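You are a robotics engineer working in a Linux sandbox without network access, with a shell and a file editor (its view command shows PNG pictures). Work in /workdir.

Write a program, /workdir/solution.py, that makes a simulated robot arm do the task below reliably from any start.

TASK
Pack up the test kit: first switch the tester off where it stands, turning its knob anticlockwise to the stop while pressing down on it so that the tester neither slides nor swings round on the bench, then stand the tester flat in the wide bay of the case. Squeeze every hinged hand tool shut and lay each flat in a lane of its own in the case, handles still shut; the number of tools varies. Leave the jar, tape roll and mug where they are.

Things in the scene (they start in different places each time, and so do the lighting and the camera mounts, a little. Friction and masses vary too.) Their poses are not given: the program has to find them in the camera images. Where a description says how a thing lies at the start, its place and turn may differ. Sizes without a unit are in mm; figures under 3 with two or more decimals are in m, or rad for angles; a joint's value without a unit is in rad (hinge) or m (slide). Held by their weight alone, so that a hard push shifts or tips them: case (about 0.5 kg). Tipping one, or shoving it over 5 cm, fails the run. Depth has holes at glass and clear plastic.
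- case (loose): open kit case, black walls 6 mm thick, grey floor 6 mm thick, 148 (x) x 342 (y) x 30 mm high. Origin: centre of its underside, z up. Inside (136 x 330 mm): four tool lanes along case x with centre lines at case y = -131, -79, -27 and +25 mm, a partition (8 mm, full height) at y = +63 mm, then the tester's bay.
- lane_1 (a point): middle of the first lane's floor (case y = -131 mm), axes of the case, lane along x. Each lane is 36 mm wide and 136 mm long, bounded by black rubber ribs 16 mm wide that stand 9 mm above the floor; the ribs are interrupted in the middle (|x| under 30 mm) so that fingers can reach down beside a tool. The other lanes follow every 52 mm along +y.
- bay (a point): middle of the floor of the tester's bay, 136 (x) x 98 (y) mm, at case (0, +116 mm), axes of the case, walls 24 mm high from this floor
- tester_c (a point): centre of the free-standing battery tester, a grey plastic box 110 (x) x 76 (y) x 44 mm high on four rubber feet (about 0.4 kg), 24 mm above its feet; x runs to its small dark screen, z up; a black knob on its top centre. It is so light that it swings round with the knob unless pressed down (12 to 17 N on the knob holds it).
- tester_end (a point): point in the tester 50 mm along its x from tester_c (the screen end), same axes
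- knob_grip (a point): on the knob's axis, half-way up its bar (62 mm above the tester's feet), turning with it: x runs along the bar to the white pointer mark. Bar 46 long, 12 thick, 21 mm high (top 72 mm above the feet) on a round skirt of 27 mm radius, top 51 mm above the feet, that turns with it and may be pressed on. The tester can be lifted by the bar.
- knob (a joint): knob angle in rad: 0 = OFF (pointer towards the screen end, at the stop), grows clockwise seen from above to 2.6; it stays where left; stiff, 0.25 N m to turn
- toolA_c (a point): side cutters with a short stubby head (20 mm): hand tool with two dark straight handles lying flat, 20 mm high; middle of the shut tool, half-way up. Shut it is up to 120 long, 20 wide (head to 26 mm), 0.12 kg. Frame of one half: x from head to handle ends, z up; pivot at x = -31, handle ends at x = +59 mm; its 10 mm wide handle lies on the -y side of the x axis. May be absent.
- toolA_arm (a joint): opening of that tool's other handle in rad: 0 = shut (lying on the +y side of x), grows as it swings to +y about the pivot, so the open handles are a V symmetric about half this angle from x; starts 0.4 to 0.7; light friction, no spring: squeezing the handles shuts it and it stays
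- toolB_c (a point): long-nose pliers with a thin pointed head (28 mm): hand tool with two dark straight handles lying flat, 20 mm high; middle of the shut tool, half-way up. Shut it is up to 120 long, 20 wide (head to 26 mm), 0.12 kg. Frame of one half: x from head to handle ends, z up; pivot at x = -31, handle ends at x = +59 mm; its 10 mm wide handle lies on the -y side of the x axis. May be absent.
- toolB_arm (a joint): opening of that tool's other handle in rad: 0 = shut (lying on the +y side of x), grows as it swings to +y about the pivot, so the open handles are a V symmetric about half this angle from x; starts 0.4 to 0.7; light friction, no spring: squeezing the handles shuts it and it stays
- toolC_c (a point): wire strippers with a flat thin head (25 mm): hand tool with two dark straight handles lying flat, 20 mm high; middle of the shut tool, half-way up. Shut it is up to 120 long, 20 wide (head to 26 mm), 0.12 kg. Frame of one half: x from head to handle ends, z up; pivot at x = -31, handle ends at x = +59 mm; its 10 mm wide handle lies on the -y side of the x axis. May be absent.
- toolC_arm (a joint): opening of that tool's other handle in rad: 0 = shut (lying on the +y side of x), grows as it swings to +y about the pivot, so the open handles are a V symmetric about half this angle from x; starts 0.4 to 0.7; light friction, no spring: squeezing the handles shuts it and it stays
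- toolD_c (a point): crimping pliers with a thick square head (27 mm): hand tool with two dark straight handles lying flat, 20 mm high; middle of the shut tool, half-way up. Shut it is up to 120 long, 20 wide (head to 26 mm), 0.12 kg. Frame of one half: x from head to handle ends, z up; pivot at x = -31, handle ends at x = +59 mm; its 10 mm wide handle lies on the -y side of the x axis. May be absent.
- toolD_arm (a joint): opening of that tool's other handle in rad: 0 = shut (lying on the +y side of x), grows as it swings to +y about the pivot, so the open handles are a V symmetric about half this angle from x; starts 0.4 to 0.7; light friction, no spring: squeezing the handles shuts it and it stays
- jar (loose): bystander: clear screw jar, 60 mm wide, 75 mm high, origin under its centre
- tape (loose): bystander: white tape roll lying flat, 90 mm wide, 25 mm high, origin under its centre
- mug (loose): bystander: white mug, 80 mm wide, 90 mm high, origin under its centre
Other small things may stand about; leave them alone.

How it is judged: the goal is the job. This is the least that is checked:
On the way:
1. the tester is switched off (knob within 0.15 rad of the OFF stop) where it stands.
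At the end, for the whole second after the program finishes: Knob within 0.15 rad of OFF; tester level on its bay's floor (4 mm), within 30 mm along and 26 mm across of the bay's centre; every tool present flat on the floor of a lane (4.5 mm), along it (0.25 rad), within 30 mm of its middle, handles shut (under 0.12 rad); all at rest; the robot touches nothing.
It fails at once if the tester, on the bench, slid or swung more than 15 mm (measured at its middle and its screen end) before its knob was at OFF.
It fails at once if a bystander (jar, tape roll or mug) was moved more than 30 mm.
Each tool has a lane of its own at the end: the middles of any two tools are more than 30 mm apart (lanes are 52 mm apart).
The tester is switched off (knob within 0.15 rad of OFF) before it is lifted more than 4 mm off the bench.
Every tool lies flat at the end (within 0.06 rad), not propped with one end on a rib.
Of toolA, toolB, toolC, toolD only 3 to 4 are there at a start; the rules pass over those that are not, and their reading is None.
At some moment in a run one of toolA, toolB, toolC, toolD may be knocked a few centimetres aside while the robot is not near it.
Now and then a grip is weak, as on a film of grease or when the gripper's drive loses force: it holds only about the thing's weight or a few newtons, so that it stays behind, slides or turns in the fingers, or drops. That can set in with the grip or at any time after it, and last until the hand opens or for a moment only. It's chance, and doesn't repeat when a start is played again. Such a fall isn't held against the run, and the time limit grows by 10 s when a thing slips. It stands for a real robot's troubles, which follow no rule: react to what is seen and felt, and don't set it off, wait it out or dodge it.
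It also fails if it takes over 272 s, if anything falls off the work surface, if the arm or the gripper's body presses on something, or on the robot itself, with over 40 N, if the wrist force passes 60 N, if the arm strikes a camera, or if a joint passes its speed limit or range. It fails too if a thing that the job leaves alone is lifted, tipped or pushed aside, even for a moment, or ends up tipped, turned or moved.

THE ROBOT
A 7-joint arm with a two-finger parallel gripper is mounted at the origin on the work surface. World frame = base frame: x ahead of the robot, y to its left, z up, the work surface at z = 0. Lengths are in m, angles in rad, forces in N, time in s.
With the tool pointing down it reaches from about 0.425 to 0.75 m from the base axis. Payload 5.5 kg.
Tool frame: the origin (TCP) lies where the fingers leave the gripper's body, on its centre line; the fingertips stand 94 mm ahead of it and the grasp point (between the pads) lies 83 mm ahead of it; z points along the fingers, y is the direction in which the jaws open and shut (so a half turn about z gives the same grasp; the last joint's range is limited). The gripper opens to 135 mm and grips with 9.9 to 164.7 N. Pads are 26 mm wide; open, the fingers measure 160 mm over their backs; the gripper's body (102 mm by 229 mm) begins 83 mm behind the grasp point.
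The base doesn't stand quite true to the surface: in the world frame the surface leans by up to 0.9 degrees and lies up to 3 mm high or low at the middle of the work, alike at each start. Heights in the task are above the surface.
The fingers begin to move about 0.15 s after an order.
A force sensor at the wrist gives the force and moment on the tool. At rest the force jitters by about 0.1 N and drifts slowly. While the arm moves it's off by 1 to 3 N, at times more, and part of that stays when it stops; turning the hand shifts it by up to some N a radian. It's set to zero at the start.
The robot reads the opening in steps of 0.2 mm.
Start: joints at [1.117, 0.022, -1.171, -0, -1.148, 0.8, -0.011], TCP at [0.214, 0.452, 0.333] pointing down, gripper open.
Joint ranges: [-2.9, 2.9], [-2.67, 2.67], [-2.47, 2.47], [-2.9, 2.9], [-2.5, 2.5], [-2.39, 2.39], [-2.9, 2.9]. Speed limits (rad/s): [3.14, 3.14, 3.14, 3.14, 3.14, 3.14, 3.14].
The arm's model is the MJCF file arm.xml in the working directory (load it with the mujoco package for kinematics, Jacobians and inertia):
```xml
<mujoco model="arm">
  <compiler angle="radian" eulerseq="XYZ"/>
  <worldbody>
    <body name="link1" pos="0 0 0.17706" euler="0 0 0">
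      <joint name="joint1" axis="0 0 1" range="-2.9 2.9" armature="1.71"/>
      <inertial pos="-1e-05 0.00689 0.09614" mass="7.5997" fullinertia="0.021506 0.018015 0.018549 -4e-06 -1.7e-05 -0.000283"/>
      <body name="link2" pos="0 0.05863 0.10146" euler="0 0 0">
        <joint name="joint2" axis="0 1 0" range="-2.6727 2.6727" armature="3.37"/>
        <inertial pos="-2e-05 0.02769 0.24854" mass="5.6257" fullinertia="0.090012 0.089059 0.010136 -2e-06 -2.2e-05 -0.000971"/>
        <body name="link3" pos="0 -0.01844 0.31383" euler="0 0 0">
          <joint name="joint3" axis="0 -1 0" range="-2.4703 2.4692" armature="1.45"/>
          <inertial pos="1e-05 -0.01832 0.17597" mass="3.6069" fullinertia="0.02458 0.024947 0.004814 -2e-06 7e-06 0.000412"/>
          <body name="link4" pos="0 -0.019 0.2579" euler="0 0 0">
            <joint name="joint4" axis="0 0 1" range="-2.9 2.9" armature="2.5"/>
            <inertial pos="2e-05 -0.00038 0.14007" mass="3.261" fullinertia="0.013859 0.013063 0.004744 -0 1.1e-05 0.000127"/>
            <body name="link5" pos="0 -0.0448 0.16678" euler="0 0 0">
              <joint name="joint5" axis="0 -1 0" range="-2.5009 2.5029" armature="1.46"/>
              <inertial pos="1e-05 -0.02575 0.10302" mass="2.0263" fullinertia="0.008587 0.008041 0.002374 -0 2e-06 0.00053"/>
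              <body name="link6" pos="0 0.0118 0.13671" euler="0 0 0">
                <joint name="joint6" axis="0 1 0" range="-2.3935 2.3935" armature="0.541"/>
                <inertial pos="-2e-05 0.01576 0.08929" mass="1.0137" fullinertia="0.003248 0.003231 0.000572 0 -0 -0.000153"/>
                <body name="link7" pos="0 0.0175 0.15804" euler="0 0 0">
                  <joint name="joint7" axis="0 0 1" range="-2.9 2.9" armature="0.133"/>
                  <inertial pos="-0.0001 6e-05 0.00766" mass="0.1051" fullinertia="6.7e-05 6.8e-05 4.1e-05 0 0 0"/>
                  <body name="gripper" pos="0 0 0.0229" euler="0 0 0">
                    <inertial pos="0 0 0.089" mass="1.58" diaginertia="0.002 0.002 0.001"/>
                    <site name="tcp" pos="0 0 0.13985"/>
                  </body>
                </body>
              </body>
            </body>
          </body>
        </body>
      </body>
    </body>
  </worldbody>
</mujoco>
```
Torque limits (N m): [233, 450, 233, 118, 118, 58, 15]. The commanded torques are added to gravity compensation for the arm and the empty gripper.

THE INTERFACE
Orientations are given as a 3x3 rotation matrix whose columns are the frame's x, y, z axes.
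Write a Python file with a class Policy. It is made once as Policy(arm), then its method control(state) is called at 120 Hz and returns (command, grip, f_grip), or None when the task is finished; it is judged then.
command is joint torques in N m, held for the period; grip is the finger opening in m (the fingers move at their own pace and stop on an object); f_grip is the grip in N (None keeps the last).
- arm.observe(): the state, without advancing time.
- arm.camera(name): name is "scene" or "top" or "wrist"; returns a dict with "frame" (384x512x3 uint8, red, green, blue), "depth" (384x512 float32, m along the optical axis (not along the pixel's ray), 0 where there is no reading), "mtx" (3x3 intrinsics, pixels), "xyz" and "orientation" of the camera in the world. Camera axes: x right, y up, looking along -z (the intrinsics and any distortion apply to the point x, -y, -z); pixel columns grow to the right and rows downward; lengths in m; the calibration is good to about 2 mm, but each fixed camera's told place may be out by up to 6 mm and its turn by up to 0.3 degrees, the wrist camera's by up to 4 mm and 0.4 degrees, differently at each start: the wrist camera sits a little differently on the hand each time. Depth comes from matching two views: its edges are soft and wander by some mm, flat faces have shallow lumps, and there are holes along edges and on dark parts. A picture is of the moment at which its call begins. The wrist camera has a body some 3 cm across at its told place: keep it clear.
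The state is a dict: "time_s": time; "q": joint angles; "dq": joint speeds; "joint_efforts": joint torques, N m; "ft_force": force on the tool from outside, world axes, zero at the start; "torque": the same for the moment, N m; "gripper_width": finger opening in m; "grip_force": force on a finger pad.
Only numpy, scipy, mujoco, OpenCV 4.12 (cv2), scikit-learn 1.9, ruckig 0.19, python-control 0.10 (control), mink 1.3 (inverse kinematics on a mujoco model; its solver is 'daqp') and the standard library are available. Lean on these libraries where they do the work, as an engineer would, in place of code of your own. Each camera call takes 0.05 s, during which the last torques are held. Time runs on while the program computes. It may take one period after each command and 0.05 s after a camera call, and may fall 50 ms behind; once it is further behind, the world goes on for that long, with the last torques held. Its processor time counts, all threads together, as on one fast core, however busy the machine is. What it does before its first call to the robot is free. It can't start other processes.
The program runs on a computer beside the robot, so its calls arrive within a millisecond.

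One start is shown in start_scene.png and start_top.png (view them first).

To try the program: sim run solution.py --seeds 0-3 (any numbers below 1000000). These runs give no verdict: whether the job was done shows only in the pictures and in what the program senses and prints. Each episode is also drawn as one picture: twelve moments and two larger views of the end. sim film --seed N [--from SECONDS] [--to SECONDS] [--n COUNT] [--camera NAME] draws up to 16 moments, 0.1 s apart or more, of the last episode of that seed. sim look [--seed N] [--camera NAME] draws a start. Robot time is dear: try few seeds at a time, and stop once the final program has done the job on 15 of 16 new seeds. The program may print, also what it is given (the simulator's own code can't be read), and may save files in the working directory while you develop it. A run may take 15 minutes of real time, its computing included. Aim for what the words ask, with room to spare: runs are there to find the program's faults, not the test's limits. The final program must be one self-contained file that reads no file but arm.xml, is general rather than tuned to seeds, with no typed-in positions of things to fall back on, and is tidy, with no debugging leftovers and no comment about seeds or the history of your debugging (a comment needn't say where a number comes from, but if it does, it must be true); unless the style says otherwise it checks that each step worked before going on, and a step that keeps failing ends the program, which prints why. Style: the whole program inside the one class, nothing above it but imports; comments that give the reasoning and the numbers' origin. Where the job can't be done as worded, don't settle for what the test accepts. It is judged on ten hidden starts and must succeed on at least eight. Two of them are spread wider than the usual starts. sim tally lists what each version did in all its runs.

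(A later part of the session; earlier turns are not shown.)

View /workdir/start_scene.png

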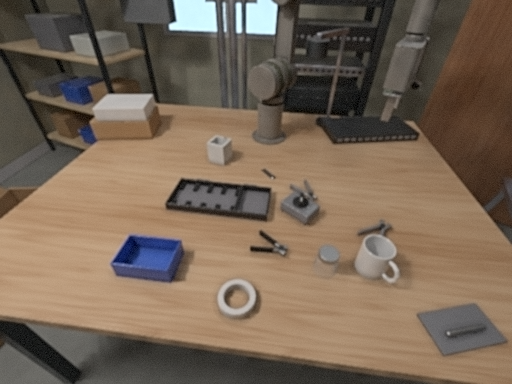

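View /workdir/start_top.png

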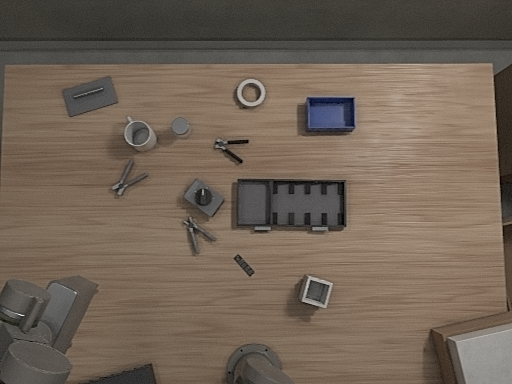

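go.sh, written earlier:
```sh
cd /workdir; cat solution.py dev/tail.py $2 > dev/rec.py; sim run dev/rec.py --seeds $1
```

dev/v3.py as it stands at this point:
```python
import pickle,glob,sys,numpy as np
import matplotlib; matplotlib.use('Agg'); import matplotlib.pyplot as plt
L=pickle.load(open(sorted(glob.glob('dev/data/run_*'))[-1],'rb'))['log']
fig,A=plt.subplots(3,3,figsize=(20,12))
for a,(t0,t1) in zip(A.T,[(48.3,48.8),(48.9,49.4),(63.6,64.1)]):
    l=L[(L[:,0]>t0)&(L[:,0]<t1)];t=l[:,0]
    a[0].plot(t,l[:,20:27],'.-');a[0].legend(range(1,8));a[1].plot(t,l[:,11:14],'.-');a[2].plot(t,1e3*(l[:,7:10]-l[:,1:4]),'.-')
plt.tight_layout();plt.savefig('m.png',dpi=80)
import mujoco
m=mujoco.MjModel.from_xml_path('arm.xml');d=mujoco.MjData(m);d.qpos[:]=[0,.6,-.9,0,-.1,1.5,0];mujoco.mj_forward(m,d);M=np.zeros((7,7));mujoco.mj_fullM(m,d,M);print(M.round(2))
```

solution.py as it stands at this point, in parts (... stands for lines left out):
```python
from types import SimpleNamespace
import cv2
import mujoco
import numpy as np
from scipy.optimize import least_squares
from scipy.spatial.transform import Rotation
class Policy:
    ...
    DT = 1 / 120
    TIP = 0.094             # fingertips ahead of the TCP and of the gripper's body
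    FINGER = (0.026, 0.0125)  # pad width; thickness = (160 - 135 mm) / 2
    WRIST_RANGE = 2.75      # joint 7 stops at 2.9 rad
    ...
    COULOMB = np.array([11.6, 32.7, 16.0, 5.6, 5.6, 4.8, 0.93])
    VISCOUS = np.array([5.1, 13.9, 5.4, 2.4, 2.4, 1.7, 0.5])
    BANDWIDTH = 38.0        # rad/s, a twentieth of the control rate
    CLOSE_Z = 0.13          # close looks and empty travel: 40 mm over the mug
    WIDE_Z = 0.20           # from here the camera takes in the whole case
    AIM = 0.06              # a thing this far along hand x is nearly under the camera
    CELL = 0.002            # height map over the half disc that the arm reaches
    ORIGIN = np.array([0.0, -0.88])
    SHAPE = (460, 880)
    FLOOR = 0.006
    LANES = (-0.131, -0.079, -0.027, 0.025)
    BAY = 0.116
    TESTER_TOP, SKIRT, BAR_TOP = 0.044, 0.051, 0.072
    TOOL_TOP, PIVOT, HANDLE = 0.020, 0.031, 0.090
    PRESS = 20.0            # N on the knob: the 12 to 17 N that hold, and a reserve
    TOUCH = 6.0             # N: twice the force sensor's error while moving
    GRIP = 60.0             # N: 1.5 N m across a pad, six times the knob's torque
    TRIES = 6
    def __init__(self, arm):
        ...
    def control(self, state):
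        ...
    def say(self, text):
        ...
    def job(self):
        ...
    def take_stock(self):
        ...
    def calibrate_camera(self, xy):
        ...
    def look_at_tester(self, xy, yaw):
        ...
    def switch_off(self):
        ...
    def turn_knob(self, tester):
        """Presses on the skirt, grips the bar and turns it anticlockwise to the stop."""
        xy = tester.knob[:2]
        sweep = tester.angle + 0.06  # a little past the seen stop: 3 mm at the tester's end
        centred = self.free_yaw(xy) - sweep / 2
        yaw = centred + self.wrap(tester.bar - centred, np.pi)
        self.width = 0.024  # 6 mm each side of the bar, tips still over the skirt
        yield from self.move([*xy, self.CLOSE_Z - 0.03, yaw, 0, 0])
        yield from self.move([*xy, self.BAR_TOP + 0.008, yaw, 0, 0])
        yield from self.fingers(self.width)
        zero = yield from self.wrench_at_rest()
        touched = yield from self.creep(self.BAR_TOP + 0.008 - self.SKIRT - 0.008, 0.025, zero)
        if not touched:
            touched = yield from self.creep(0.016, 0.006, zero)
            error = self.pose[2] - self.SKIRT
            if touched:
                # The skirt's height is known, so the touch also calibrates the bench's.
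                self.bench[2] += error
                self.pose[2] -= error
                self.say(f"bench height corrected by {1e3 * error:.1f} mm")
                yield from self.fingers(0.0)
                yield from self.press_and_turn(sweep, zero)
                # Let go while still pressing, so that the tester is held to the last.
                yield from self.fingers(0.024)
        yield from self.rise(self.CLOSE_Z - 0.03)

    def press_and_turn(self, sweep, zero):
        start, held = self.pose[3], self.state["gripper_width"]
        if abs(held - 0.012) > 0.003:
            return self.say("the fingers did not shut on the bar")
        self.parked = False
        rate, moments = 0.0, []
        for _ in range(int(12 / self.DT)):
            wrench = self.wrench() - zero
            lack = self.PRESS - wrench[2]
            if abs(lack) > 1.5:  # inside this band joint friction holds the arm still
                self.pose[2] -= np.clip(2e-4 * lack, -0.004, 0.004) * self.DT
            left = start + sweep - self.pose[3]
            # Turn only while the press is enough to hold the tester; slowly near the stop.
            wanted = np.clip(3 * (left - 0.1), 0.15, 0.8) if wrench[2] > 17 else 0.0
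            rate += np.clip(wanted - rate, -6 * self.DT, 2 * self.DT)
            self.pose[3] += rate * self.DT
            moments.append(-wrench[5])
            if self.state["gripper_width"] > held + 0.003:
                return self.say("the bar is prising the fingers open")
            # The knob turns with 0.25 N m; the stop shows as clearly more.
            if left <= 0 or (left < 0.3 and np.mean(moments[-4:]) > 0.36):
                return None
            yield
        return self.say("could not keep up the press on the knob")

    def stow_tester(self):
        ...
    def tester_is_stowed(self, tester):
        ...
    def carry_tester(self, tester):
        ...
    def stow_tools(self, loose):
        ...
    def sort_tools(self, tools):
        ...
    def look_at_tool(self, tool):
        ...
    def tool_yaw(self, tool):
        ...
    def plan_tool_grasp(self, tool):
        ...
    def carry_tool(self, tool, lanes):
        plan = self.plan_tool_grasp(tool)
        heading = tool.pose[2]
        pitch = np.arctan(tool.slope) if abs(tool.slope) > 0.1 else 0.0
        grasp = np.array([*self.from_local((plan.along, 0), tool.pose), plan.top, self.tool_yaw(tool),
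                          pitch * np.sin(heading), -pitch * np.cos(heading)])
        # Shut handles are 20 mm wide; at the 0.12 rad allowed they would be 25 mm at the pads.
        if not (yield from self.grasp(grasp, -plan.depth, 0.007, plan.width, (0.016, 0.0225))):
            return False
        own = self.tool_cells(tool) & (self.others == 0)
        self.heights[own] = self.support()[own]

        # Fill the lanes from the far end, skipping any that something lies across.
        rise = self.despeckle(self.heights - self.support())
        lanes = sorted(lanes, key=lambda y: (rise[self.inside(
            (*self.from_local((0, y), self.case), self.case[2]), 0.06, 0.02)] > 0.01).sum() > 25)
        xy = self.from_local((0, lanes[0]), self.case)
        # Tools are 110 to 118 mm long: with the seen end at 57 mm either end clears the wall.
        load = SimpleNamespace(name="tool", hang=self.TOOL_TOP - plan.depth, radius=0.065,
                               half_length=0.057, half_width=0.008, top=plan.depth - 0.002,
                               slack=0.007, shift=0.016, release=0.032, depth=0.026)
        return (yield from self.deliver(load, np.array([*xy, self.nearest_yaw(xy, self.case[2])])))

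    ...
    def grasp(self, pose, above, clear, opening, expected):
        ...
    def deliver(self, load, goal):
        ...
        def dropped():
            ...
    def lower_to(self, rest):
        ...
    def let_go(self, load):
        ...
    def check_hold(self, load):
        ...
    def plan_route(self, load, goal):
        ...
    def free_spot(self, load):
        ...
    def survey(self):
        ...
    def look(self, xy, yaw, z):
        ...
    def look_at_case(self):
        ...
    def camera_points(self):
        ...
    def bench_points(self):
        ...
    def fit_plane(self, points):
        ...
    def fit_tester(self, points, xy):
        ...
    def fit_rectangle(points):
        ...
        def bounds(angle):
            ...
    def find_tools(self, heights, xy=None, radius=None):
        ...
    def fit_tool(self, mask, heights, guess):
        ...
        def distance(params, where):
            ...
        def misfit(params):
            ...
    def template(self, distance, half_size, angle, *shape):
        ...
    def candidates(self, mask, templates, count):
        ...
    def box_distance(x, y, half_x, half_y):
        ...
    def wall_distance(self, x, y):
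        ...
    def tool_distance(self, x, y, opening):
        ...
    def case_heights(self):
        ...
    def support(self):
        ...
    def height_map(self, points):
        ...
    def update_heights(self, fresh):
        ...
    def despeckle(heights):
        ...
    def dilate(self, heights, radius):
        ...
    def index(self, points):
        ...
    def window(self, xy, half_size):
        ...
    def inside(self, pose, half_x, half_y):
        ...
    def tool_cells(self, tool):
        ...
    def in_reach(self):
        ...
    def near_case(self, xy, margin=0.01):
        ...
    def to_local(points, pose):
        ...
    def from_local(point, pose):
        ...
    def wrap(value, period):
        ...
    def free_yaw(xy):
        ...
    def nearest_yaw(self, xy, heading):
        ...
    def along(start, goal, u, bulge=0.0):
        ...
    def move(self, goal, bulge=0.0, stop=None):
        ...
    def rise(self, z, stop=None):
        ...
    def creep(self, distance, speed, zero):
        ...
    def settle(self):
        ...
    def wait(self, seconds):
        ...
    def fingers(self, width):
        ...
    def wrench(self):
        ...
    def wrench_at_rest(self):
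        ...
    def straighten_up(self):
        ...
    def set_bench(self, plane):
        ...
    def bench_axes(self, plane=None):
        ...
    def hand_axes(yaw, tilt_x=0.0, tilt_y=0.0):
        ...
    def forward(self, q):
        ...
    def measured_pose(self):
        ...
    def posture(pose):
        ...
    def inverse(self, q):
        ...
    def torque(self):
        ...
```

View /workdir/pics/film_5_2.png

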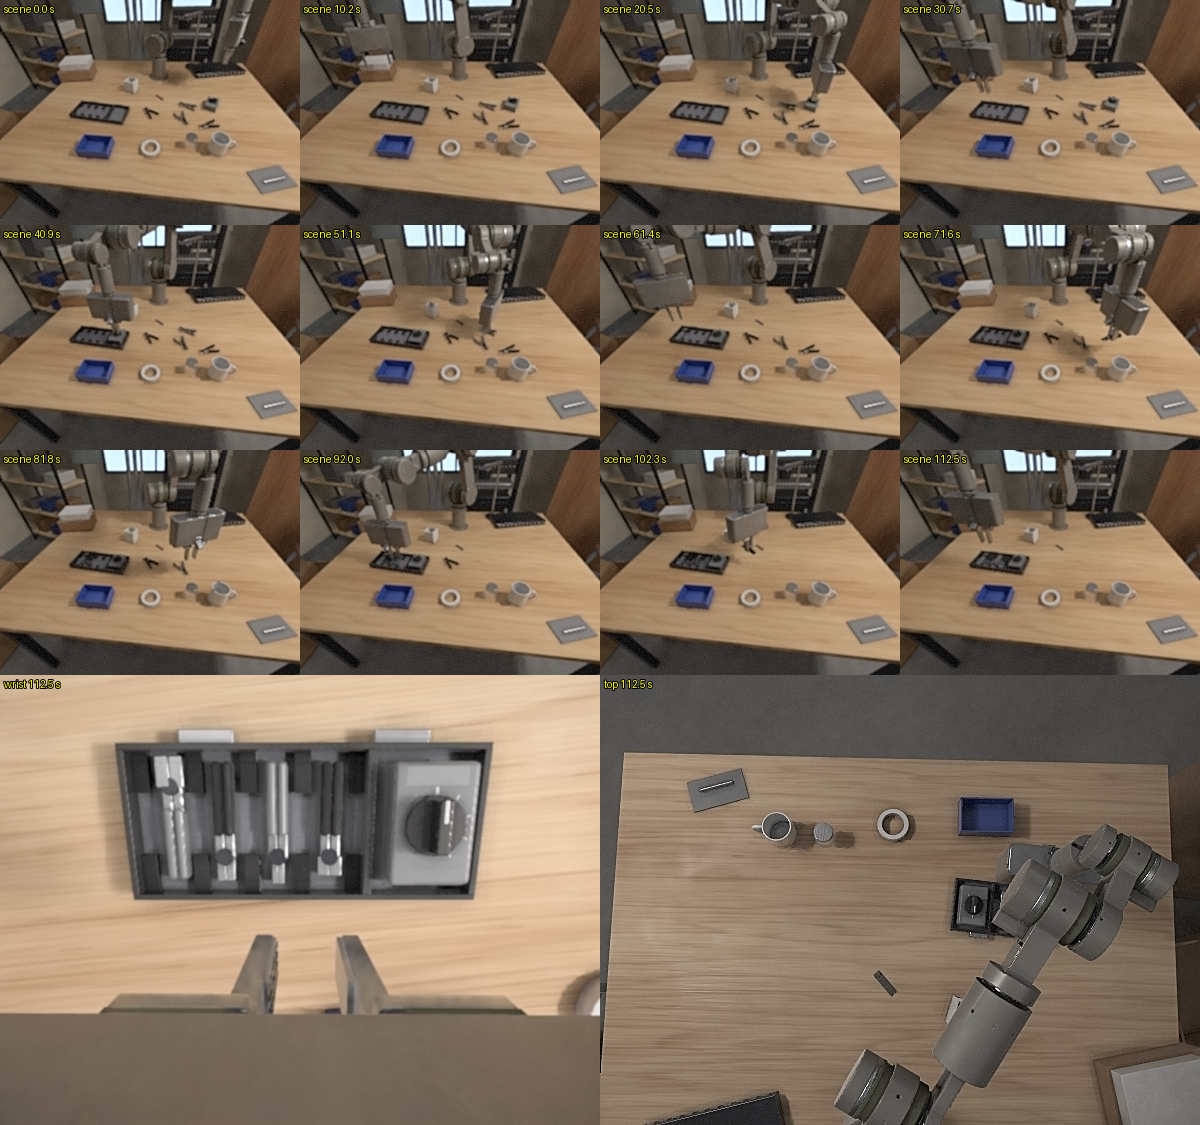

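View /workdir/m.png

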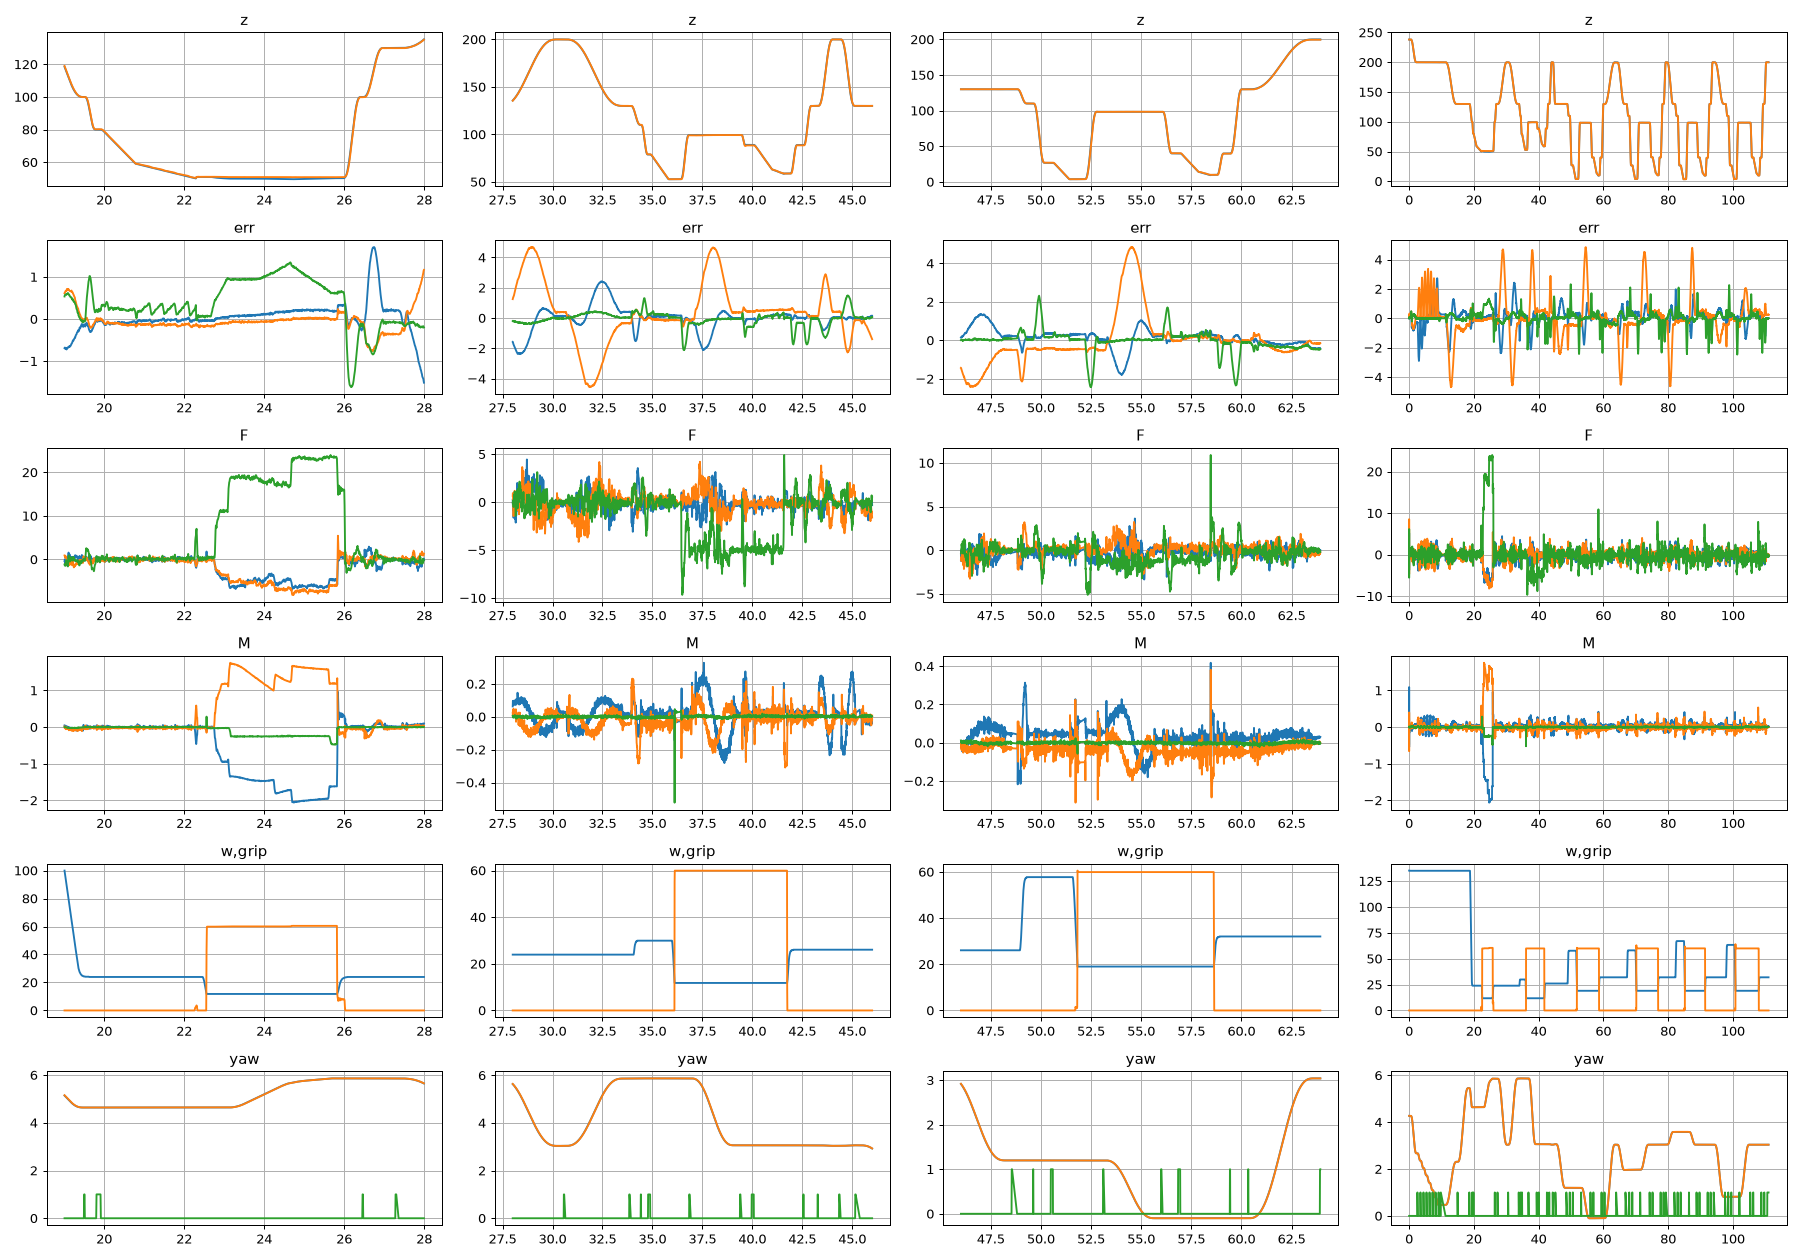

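```bash
cd /workdir; python - <<'EOF'
s=open('solution.py').read()
def rep(a,b):
    global s
    assert s.count(a)==1,a
    s=s.replace(a,b)
rep("np.mean(moments[-4:]) > 0.36)","np.mean(moments[-4:]) > max(np.median(moments), 0.25) + 0.1)")
rep("top=plan.depth - 0.002,","top=plan.depth - 0.001,")
open('solution.py','w').write(s)
EOF
bash dev/go.sh 3-8 > o.txt; grep -v "DBG\|hold " o.txt; grep DBG o.txt | grep -v "next 0.[0-5]"; grep hold o.txt | awk '{print $4,$5}' | tr '\n' ';'
```

```text
seed 3: ran (100.62 s, 4.01 s of it while the program computed)
  peaks (forces smoothed over 0.04 s; joint_speed as a share of its limit): {'wrist_N': 30.79, 'joint_speed': 0.54}
  printed:
       9.8 s  found the case, the tester and 3 tools
      16.7 s  camera corrected by [ 0.4 -0.8] mm
      23.4 s  bench height corrected by -1.6 mm
      29.9 s  knob from 1.89 to -0.00 rad; tester slid 0.6 mm and swung 0.003 rad
      43.2 s  the tester stands in its bay
      98.2 s  3 tools lie shut in their lanes
      99.3 s  the kit is packed
    dev/data/run_1799219065.0.pkl friction [1.12 1.05 1.09 1.06 1.07 1.1  1.09] bench [-0.00746106 -0.00281582  0.0034652 ]
seed 4: ran (108.07 s, 4.44 s of it while the program computed)
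  peaks (forces smoothed over 0.04 s; joint_speed as a share of its limit): {'wrist_N': 22.06, 'joint_speed': 0.55}
  printed:
       9.8 s  found the case, the tester and 4 tools
      18.7 s  camera corrected by [-0.2 -0.7] mm
      24.4 s  bench height corrected by 3.6 mm
      30.1 s  knob from 1.68 to -0.01 rad; tester slid 0.9 mm and swung -0.002 rad
      49.2 s  the tester stands in its bay
     105.9 s  4 tools lie shut in their lanes
     106.8 s  the kit is packed
    dev/data/run_1799219072.3.pkl friction [1.09 1.08 1.09 1.06 1.13 1.09 1.08] bench [-0.00745236 -0.00278968  0.00347915]
seed 5: ran (101.65 s, 4.49 s of it while the program computed)
  peaks (forces smoothed over 0.04 s; joint_speed as a share of its limit): {'wrist_N': 23.12, 'joint_speed': 0.54}
  printed:
       9.8 s  found the case, the tester and 4 tools
      17.2 s  camera corrected by [-2.4 -2.3] mm
      21.3 s  bench height corrected by 2.7 mm
      26.0 s  knob from 0.90 to -0.00 rad; tester slid 0.1 mm and swung 0.000 rad
      39.4 s  the tester stands in its bay
      99.6 s  4 tools lie shut in their lanes
     100.3 s  the kit is packed
    dev/data/run_1799219061.9.pkl friction [1.09 1.1  1.09 1.06 1.13 1.08 1.07] bench [-0.00744894 -0.00282326  0.00343501]
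seed 6: ran (107.55 s, 4.58 s of it while the program computed)
  peaks (forces smoothed over 0.04 s; joint_speed as a share of its limit): {'wrist_N': 25.94, 'joint_speed': 0.54}
  printed:
       9.8 s  found the case, the tester and 4 tools
      18.2 s  camera corrected by [ 0.8 -1.9] mm
      25.7 s  bench height corrected by -2.0 mm
      31.8 s  knob from 2.23 to -0.02 rad; tester slid 0.2 mm and swung -0.001 rad
      48.8 s  the tester stands in its bay
     105.5 s  4 tools lie shut in their lanes
     106.2 s  the kit is packed
    dev/data/run_1799219068.1.pkl friction [1.09 1.11 1.09 1.06 1.15 1.08 1.07] bench [-0.00748983 -0.00280825  0.00346738]
seed 7: ran (111.7 s, 4.27 s of it while the program computed)
  peaks (forces smoothed over 0.04 s; joint_speed as a share of its limit): {'wrist_N': 24.66, 'joint_speed': 0.54}
  printed:
       9.8 s  found the case, the tester and 4 tools
      18.1 s  camera corrected by [1.1 0.2] mm
      23.3 s  bench height corrected by -0.5 mm
      28.8 s  knob from 1.66 to -0.01 rad; tester slid 0.3 mm and swung -0.002 rad
      44.7 s  the tester stands in its bay
     109.6 s  4 tools lie shut in their lanes
     110.4 s  the kit is packed
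    dev/data/run_1799219193.2.pkl friction [1.08 1.08 1.09 1.06 1.12 1.08 1.07] bench [-0.00738313 -0.0028023   0.00342068]
seed 8: ran (106.59 s, 4.08 s of it while the program computed)
  peaks (forces smoothed over 0.04 s; joint_speed as a share of its limit): {'wrist_N': 30.99, 'joint_speed': 0.54}
  printed:
       9.8 s  found the case, the tester and 4 tools
      17.1 s  camera corrected by [ 1.4 -0. ] mm
      23.8 s  bench height corrected by -0.8 mm
      29.6 s  knob from 1.24 to -0.01 rad; tester slid 0.2 mm and swung -0.001 rad
      46.0 s  the tester stands in its bay
      65.9 s  the tool has moved
     104.5 s  4 tools lie shut in their lanes
     105.3 s  the kit is packed
    dev/data/run_1799219190.5.pkl friction [1.07 1.07 1.09 1.06 1.11 1.07 1.08] bench [-0.00744263 -0.00278473  0.0034189 ]
seed 3 drawn, picture: /workdir/pics/film_11_3.png
seed 4 drawn, picture: /workdir/pics/film_11_4.png
seed 5 drawn, picture: /workdir/pics/film_11_5.png
seed 6 drawn, picture: /workdir/pics/film_11_6.png
seed 7 drawn, picture: /workdir/pics/film_11_7.png
seed 8 drawn, picture: /workdir/pics/film_11_8.png
6 run
      45.6 s  DBG [(0.98, 0.52, 20.1), (0.97, 0.41, 20.1)] next 0.68
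       9.8 s  DBG [(0.98, 0.47, 20.2), (0.97, 0.51, 20.3), (0.97, 0.55, 20.3), (0.97, 0.7, 20.2)] next 0.72
      41.9 s  DBG [(0.98, 0.41, 20.2), (0.89, 0.67, 20.1)] next 0.73
       9.8 s  DBG [(0.99, 0.51, 20.3), (0.98, 0.54, 20.1), (0.98, 0.58, 20.1), (0.96, 0.5, 20.3)] next 0.73
       9.8 s  DBG [(0.99, 0.52, 20.3), (0.97, 0.58, 20.2), (0.97, 0.59, 20.0), (0.97, 0.53, 20.2)] next 0.71
      46.0 s  DBG [(0.99, 0.59, 20.0)] next 0.61
      66.8 s  DBG [(0.98, 0.59, 20.2)] next 0.60
-1.3 1.8;-1.2 1.9;-3.4 2.9;-3.4 2.9;-3.8 3.0;-3.6 3.1;-2.2 3.0;-1.9 3.1;-1.9 -3.3;-1.9 -3.2;-2.6 -2.2;-2.6 -2.1;-3.7 -2.0;-3.9 -2.1;6.0 -6.5;6.0 -6.5;-3.5 -2.0;-3.7 -2.1;-0.1 -1.8;-0.1 -1.9;0.3 -6.0;0.4 -6.2;-5.8 -1.0;-5.7 -0.9;-5.3 -0.8;-5.3 -0.8;-4.9 -1.0;-5.0 -1.0;-1.5 2.4;-1.5 2.3;-3.6 3.8;-3.5 3.7;-3.0 3.8;-2.9 3.8;4.1 3.3;4.0 3.2;-4.5 3.7;-4.2 3.7;-1.3 0.9;-1.2 0.8;-3.3 2.0;-3.4 2.0;5.6 -2.4;5.5 -2.4;-4.7 2.1;-4.8 2.2;-4.3 2.1;-4.2 2.2;-1.3 0.9;-1.3 0.9;-3.5 2.2;-3.4 2.2;-4.1 2.2;-4.3 2.2;-4.3 2.3;-4.2 2.3;-3.9 2.2;-4.0 2.3;
```

```bash
cd /workdir; python - <<'EOF'
s=open('solution.py').read()
def rep(a,b):
    global s
    assert s.count(a)==1,a
    s=s.replace(a,b)
rep("""                # The skirt's height is known, so the touch also calibrates the bench's.
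                self.bench[2] += error
""","""                # The skirt's height is known, so the touch gives the camera's error in height.
                self.camera_shift[2] -= error
                self.bench[2] += error
""")
open('solution.py','w').write(s)
import pickle,glob,numpy as np
for f in sorted(glob.glob('dev/data/run_*'))[1:]:
    L=pickle.load(open(f,'rb'))['log']; m=(L[:,17]<.0215)&(L[:,18]<50)
    e=np.flatnonzero(np.diff(np.r_[0,m,0]));print(f,[(round(L[a,0],1),round(L[b-1,0]-L[a,0],2),round(np.median(L[a:b,18]),1)) for a,b in zip(e[::2],e[1::2]) if b-a>15])
EOF
cat > dev/inj.py <<'EOF'

def _inject(s, r, st):
    if not hasattr(s, 'irng'):
        s.irng = np.random.default_rng(); s.t_grip = None; s.n_inj = 0; s.ev = None; s.n_grip = 0
    t = st['time_s']; tau, w, f = r
    if w > 0: s.t_grip = None; s.ev = None
    elif s.t_grip is None and st['grip_force'] > 30:
        s.t_grip = t; s.n_grip += 1; s.w0 = st['gripper_width']
        if s.n_grip > 1 and s.n_inj < 3 and s.irng.random() < .6:
            s.n_inj += 1
            s.ev = (t + s.irng.uniform(1.0, 4.3), s.irng.choice(['drop', 'loose']))
            print(f'INJECT {s.ev[1]} at {s.ev[0]:.1f} on {"tester" if s.w0 < .015 else "tool"}')
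    if s.ev and t > s.ev[0]:
        if s.ev[1] == 'drop' and t < s.ev[0] + .25: w = s.w0 + .003
        if s.ev[1] == 'loose' and t < s.ev[0] + .1: w = s.w0 + .0009
    return tau, w, f
Policy.inject = _inject
EOF
bash dev/go.sh 10-13 dev/inj.py > o.txt; cat o.txt
```

```text
dev/data/run_1799218915.2.pkl []
dev/data/run_1799218927.3.pkl []
dev/data/run_1799219061.9.pkl []
dev/data/run_1799219065.0.pkl []
dev/data/run_1799219068.1.pkl []
dev/data/run_1799219072.3.pkl []
dev/data/run_1799219190.5.pkl []
dev/data/run_1799219193.2.pkl []
seed 10: ran (102.32 s, 4.2 s of it while the program computed)
  peaks (forces smoothed over 0.04 s; joint_speed as a share of its limit): {'wrist_N': 25.34, 'joint_speed': 0.54}
  printed:
       9.8 s  DBG [(0.99, 0.49, 20.2), (0.97, 0.58, 20.3), (0.96, 0.47, 20.1), (0.96, 0.6, 20.1)] next 0.71
       9.8 s  found the case, the tester and 4 tools
      16.9 s  camera corrected by [2.7 2. ] mm
      23.6 s  bench height corrected by 2.2 mm
      28.4 s  knob from 1.13 to -0.01 rad; tester slid 0.3 mm and swung 0.003 rad
    INJECT loose at 35.7 on tester
      35.2 s  hold -1.5 0.1
      36.6 s  the tester slipped out of the fingers
    INJECT drop at 44.6 on tester
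      44.3 s  hold -1.8 0.2
      44.7 s  hold -1.8 0.3
      45.8 s  the tester slipped out of the fingers
      47.9 s  the tester stands in its bay
      47.9 s  DBG [] next 0.00
      49.9 s  DBG [(0.99, 0.6, 20.1), (0.98, 0.49, 20.1), (0.87, 0.0, 20.0)] next 0.00
    INJECT loose at 54.0 on tool
      53.5 s  hold -3.4 1.6
      56.1 s  hold -3.3 1.5
      60.4 s  DBG [(0.99, 0.04, 26.1)] next 0.00
      63.1 s  DBG [(0.99, 0.61, 20.1), (0.97, 0.51, 20.1)] next 0.00
      66.8 s  hold 1.1 -4.1
      69.1 s  hold 1.2 -4.2
      73.5 s  DBG [(0.99, 0.02, 26.2), (0.99, 0.04, 26.1)] next 0.52
      77.0 s  DBG [(0.97, 0.59, 20.1)] next 0.00
      80.6 s  hold -4.0 1.6
      83.5 s  hold -3.9 1.6
      88.2 s  DBG [(0.99, 0.01, 26.2), (0.99, 0.04, 26.3), (0.97, 0.0, 26.0)] next 0.53
      90.2 s  DBG [(0.97, 0.61, 20.0)] next 0.00
      93.7 s  hold -3.8 1.7
      95.7 s  hold -4.0 1.7
     100.3 s  DBG [(1.0, 0.01, 26.2), (0.99, 0.05, 26.1), (0.99, 0.02, 26.3), (0.98, 0.0, 26.2)] next 0.00
     100.3 s  4 tools lie shut in their lanes
     101.0 s  the kit is packed
    dev/data/run_1799219344.2.pkl friction [1.11 1.08 1.09 1.6  1.12 1.09 1.09] bench [-0.00748109 -0.00279723  0.00344764]
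seed 11: ran (114.8 s, 5.17 s of it while the program computed)
  peaks (forces smoothed over 0.04 s; joint_speed as a share of its limit): {'wrist_N': 23.53, 'joint_speed': 0.54}
  printed:
       9.8 s  DBG [(0.98, 0.47, 20.2), (0.97, 0.62, 20.2), (0.96, 0.65, 20.2), (0.76, 0.06, 60.6), (0.76, 0.06, 60.7)] next 0.57
       9.8 s  found the case, the tester and 3 tools
      18.0 s  camera corrected by [ 3.7 -2.9] mm
      25.0 s  bench height corrected by 2.1 mm
      30.7 s  knob from 1.59 to -0.01 rad; tester slid 0.3 mm and swung 0.000 rad
      39.7 s  hold 0.1 0.6
      41.8 s  hold 0.1 0.7
      47.5 s  the tester stands in its bay
      47.5 s  DBG [(0.79, 0.0, 19.9)] next 0.00
      49.0 s  DBG [(0.98, 0.48, 20.1), (0.75, 0.67, 20.2)] next 0.00
    INJECT drop at 54.2 on tool
      53.4 s  hold -3.3 1.8
      55.2 s  the tool slipped out of the fingers
      57.0 s  DBG [(0.99, 0.04, 20.1)] next 0.00
      58.0 s  DBG [(0.99, 0.04, 20.1)] next 0.51
      59.2 s  DBG [(1.0, 0.02, 20.2)] next 0.00
      62.8 s  hold -7.4 2.9
      64.2 s  hold -7.5 2.9
      69.3 s  DBG [(0.98, 0.04, 26.1)] next 0.59
      73.0 s  DBG [(0.97, 0.65, 20.2)] next 0.00
    INJECT loose at 79.0 on tool
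      77.5 s  hold -4.8 1.8
      81.0 s  hold -5.0 1.8
      86.0 s  DBG [(1.0, 0.02, 26.4), (0.99, 0.05, 26.1)] next 0.62
      89.2 s  DBG [(0.97, 0.67, 20.3)] next 0.00
      93.7 s  hold -5.0 1.8
      96.7 s  hold -4.9 1.8
     101.7 s  DBG [(0.99, 0.0, 26.2), (0.98, 0.04, 26.1), (0.98, 0.0, 26.3)] next 0.62
     112.3 s  DBG [(1.0, 0.01, 26.2), (1.0, 0.0, 26.2), (0.99, 0.0, 26.3)] next 0.63
     112.3 s  3 tools lie shut in their lanes
     113.5 s  the kit is packed
    dev/data/run_1799219359.5.pkl friction [1.12 1.06 1.09 1.06 1.13 1.08 1.09] bench [-0.00740071 -0.00273088  0.00340102]
seed 12: stopped at 219.71 s: the program stopped with an error, or used up its computing time (219.71 s, 11.18 s of it while the program computed)
  peaks (forces smoothed over 0.04 s; joint_speed as a share of its limit): {'wrist_N': 26.26, 'joint_speed': 0.57}
  printed:
    Traceback (most recent call last):
      File "/workdir/dev/rec.py", line 1064, in control
        pickle.dump(dict(shots=s.arm.shots, log=np.array(s.log), others=s.others, heights=s.heights, case=s.case), open(name, 'wb'))
        ~~~~~~~~~~~^^^^^^^^^^^^^^^^^^^^^^^^^^^^^^^^^^^^^^^^^^^^^^^^^^^^^^^^^^^^^^^^^^^^^^^^^^^^^^^^^^^^^^^^^^^^^^^^^^^^^^^^^^^^^^^^^
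    OSError: [Errno 27] File too large
       9.8 s  DBG [(0.97, 0.47, 20.1), (0.97, 0.5, 20.2), (0.97, 0.66, 20.1), (0.96, 0.64, 20.0)] next 0.72
       9.8 s  found the case, the tester and 4 tools
      18.1 s  camera corrected by [-0.8 -0.6] mm
      23.8 s  bench height corrected by -3.0 mm
      29.7 s  knob from 1.88 to -0.00 rad; tester slid 0.4 mm and swung 0.002 rad
      38.2 s  hold -0.1 0.1
      40.2 s  hold -0.1 0.2
      46.0 s  the tester stands in its bay
      46.0 s  DBG [] next 0.38
      47.7 s  DBG [(0.97, 0.67, 20.1)] next 0.61
    INJECT drop at 52.6 on tool
      52.1 s  hold -2.4 -0.1
      53.6 s  the tool slipped out of the fingers
      55.3 s  DBG [(0.97, 0.01, 23.7)] next 0.00
      56.9 s  DBG [(0.95, 0.0, 23.8)] next 0.00
      58.6 s  DBG [(0.97, 0.0, 23.4)] next 0.00
      61.8 s  hold -7.2 4.2
      63.8 s  hold -7.1 4.0
      68.6 s  DBG [(0.98, 0.0, 29.6)] next 0.00
      68.6 s  a tool lies badly at case (0.002, -0.132): open 0.00 rad, 30 mm high
      70.0 s  DBG [(0.99, 0.0, 29.8)] next 0.00
      70.0 s  a tool lies badly at case (-0.000, -0.131): open 0.00 rad, 30 mm high
    INJECT drop at 74.4 on tool
      74.1 s  hold 0.2 4.7
      74.6 s  hold 0.2 4.6
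      75.8 s  the tool slipped out of the fingers
      77.6 s  DBG [(0.98, 0.0, 29.8)] next 0.00
      78.9 s  DBG [(0.98, 0.0, 29.8)] next 0.36
      78.9 s  a tool lies badly at case (-0.000, -0.132): open 0.00 rad, 30 mm high
      79.9 s  DBG [(0.98, 0.0, 29.9)] next 0.00
      79.9 s  a tool lies badly at case (0.000, -0.130): open 0.00 rad, 30 mm high
    INJECT drop at 84.2 on tool
      84.0 s  hold 0.5 4.7
      84.6 s  the tool has shifted in the fingers
      85.8 s  the tool slipped out of the fingers
      87.6 s  DBG [(0.98, 0.0, 27.8)] next 0.00
      88.9 s  DBG [(0.99, 0.0, 29.6)] next 0.54
      88.9 s  a tool lies badly at case (0.002, -0.132): open 0.00 rad, 30 mm high
      90.0 s  DBG [(0.97, 0.0, 29.9)] next 0.00
      90.0 s  a tool lies badly at case (0.000, -0.130): open 0.00 rad, 30 mm high
      94.1 s  hold 0.2 4.7
      94.6 s  hold 0.2 4.6
      99.7 s  DBG [(0.98, 0.0, 29.8)] next 0.55
      99.7 s  a tool lies badly at case (0.001, -0.132): open 0.00 rad, 30 mm high
     100.8 s  DBG [(0.99, 0.0, 29.8)] next 0.00
     100.8 s  a tool lies badly at case (0.000, -0.131): open 0.00 rad, 30 mm high
     104.8 s  hold 0.1 4.7
     105.4 s  hold 0.1 4.7
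     111.0 s  DBG [(0.98, 0.0, 29.8)] next 0.57
     111.0 s  a tool lies badly at case (0.001, -0.132): open 0.00 rad, 30 mm high
     112.2 s  DBG [(0.98, 0.0, 29.8)] next 0.00
     112.2 s  a tool lies badly at case (-0.000, -0.131): open 0.00 rad, 30 mm high
     116.2 s  hold -0.3 4.8
     116.7 s  hold -0.2 4.7
     121.9 s  DBG [(0.98, 0.0, 29.6)] next 0.59
     121.9 s  a tool lies badly at case (0.003, -0.132): open 0.00 rad, 30 mm high
     122.9 s  DBG [(0.99, 0.0, 29.9)] next 0.00
     122.9 s  a tool lies badly at case (-0.000, -0.131): open 0.00 rad, 30 mm high
     127.2 s  hold -0.4 4.6
     127.7 s  hold -0.4 4.6
     132.9 s  DBG [(0.99, 0.0, 29.7)] next 0.59
     132.9 s  a tool lies badly at case (0.000, -0.132): open 0.00 rad, 30 mm high
     133.9 s  DBG [(0.99, 0.0, 29.8)] next 0.00
     133.9 s  a tool lies badly at case (-0.000, -0.130): open 0.00 rad, 30 mm high
     138.0 s  hold -0.1 4.8
     138.5 s  hold -0.2 4.7
     143.6 s  DBG [(0.98, 0.0, 29.6)] next 0.60
     143.6 s  a tool lies badly at case (0.003, -0.132): open 0.00 rad, 30 mm high
     144.7 s  DBG [(0.98, 0.0, 29.8)] next 0.00
     144.7 s  a tool lies badly at case (-0.000, -0.131): open 0.00 rad, 30 mm high
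     148.9 s  hold -0.2 4.6
     149.4 s  hold -0.3 4.6
     154.5 s  DBG [(0.99, 0.0, 29.5)] next 0.60
     154.5 s  a tool lies badly at case (0.000, -0.132): open 0.00 rad, 30 mm high
     155.6 s  DBG [(0.99, 0.0, 29.8)] next 0.00
     155.6 s  a tool lies badly at case (0.000, -0.131): open 0.00 rad, 30 mm high
     159.6 s  hold 0.5 4.8
     160.1 s  hold 0.2 4.8
     165.8 s  DBG [(0.98, 0.0, 29.9)] next 0.61
     165.8 s  a tool lies badly at case (0.000, -0.133): open 0.00 rad, 30 mm high
     166.9 s  DBG [(0.99, 0.0, 29.9)] next 0.00
     166.9 s  a tool lies badly at case (0.000, -0.131): open 0.00 rad, 30 mm high
     171.0 s  hold -0.3 4.8
     171.5 s  hold -0.1 4.9
     176.6 s  DBG [(0.99, 0.0, 29.7)] next 0.60
     176.6 s  a tool lies badly at case (0.000, -0.132): open 0.00 rad, 30 mm high
     177.7 s  DBG [(0.99, 0.0, 29.7)] next 0.00
     177.7 s  a tool lies badly at case (-0.001, -0.131): open 0.00 rad, 30 mm high
     181.7 s  hold -0.5 4.7
     182.3 s  hold -0.5 4.7
     187.4 s  DBG [(0.98, 0.0, 29.7)] next 0.59
     187.4 s  a tool lies badly at case (0.001, -0.132): open 0.00 rad, 30 mm high
     188.5 s  DBG [(0.99, 0.0, 29.9)] next 0.00
     188.5 s  a tool lies badly at case (-0.000, -0.131): open 0.00 rad, 30 mm high
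     192.5 s  hold -0.3 4.6
     193.1 s  hold -0.3 4.7
     198.2 s  DBG [(0.98, 0.03, 29.6)] next 0.62
     198.2 s  a tool lies badly at case (-0.009, -0.133): open 0.03 rad, 30 mm high
     199.2 s  DBG [(0.98, 0.0, 29.8)] next 0.00
     199.2 s  a tool lies badly at case (0.000, -0.131): open 0.00 rad, 30 mm high
     203.2 s  hold -0.0 4.6
     203.7 s  hold -0.0 4.7
     208.8 s  DBG [(0.98, 0.0, 29.7)] next 0.62
     208.8 s  a tool lies badly at case (0.000, -0.132): open 0.00 rad, 30 mm high
     210.0 s  DBG [(0.98, 0.0, 29.8)] next 0.00
     210.0 s  a tool lies badly at case (0.000, -0.131): open 0.00 rad, 30 mm high
     214.0 s  hold 0.4 4.7
     214.6 s  hold 0.4 4.6
     219.7 s  giving up: the tools will not stay in their lanes
seed 13: ran (120.47 s, 5.39 s of it while the program computed)
  peaks (forces smoothed over 0.04 s; joint_speed as a share of its limit): {'wrist_N': 24.01, 'joint_speed': 0.54}
  printed:
       9.8 s  DBG [(0.98, 0.43, 20.2), (0.98, 0.47, 20.2), (0.97, 0.58, 20.1), (0.97, 0.68, 20.1), (0.78, 0.06, 56.3)] next 0.58
       9.8 s  found the case, the tester and 4 tools
      17.4 s  camera corrected by [-0.1 -3.5] mm
      22.3 s  bench height corrected by -1.8 mm
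      28.4 s  knob from 1.73 to -0.01 rad; tester slid 0.5 mm and swung -0.002 rad
      36.6 s  hold 0.4 0.4
      38.3 s  hold 0.6 0.4
      44.3 s  the tester stands in its bay
      44.3 s  DBG [(0.98, 0.44, 20.1)] next 0.00
      45.6 s  DBG [(0.98, 0.44, 20.3), (0.76, 0.59, 20.2)] next 0.00
      50.0 s  hold 0.1 -4.3
      52.2 s  hold 0.3 -4.2
      57.3 s  DBG [(0.99, 0.03, 26.1)] next 0.00
      60.2 s  DBG [(0.98, 0.47, 20.2)] next 0.00
    INJECT loose at 64.5 on tool
      64.5 s  hold -3.0 1.4
      67.7 s  hold -2.9 1.4
      72.6 s  DBG [(1.0, 0.02, 26.1), (0.98, 0.04, 26.2)] next 0.00
      74.7 s  DBG [(0.97, 0.69, 20.0)] next 0.00
      78.4 s  hold -6.0 1.4
      80.1 s  hold -5.9 1.3
      85.1 s  DBG [(1.0, 0.02, 26.2), (0.99, 0.04, 26.2), (0.97, 0.0, 26.2)] next 0.54
      88.3 s  DBG [(0.98, 0.58, 20.1)] next 0.00
    INJECT drop at 92.8 on tool
      92.9 s  hold -4.3 1.3
      93.8 s  the tool slipped out of the fingers
      95.1 s  DBG [(1.0, 0.0, 20.2)] next 0.36
      95.1 s  DBG [(1.0, 0.02, 26.2), (0.99, 0.04, 26.2), (0.97, 0.0, 26.2)] next 0.38
      96.2 s  DBG [(1.0, 0.01, 20.1)] next 0.00
    INJECT drop at 100.4 on tool
      99.6 s  hold 0.8 1.6
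     101.4 s  the tool slipped out of the fingers
     103.0 s  DBG [(1.0, 0.02, 20.2)] next 0.48
     104.7 s  DBG [(1.0, 0.02, 26.1), (0.99, 0.03, 26.2), (0.98, 0.0, 26.2)] next 0.00
     107.0 s  DBG [(1.0, 0.02, 20.1)] next 0.00
     111.2 s  hold -0.0 0.8
     113.2 s  hold -0.0 1.0
     118.5 s  DBG [(1.0, 0.02, 26.1), (1.0, 0.02, 26.0), (0.99, 0.03, 26.2), (0.98, 0.0, 26.1)] next 0.00
     118.5 s  4 tools lie shut in their lanes
     119.2 s  the kit is packed
    dev/data/run_1799219368.6.pkl friction [1.06 1.05 1.09 1.06 1.11 1.08 1.08] bench [-0.00735477 -0.00280291  0.00340239]
seed 10 drawn, picture: /workdir/pics/film_15_10.png
seed 11 drawn, picture: /workdir/pics/film_15_11.png
seed 12 drawn, picture: /workdir/pics/film_15_12.png
seed 13 drawn, picture: /workdir/pics/film_15_13.png
4 run
```

View /workdir/pics/film_15_12.png

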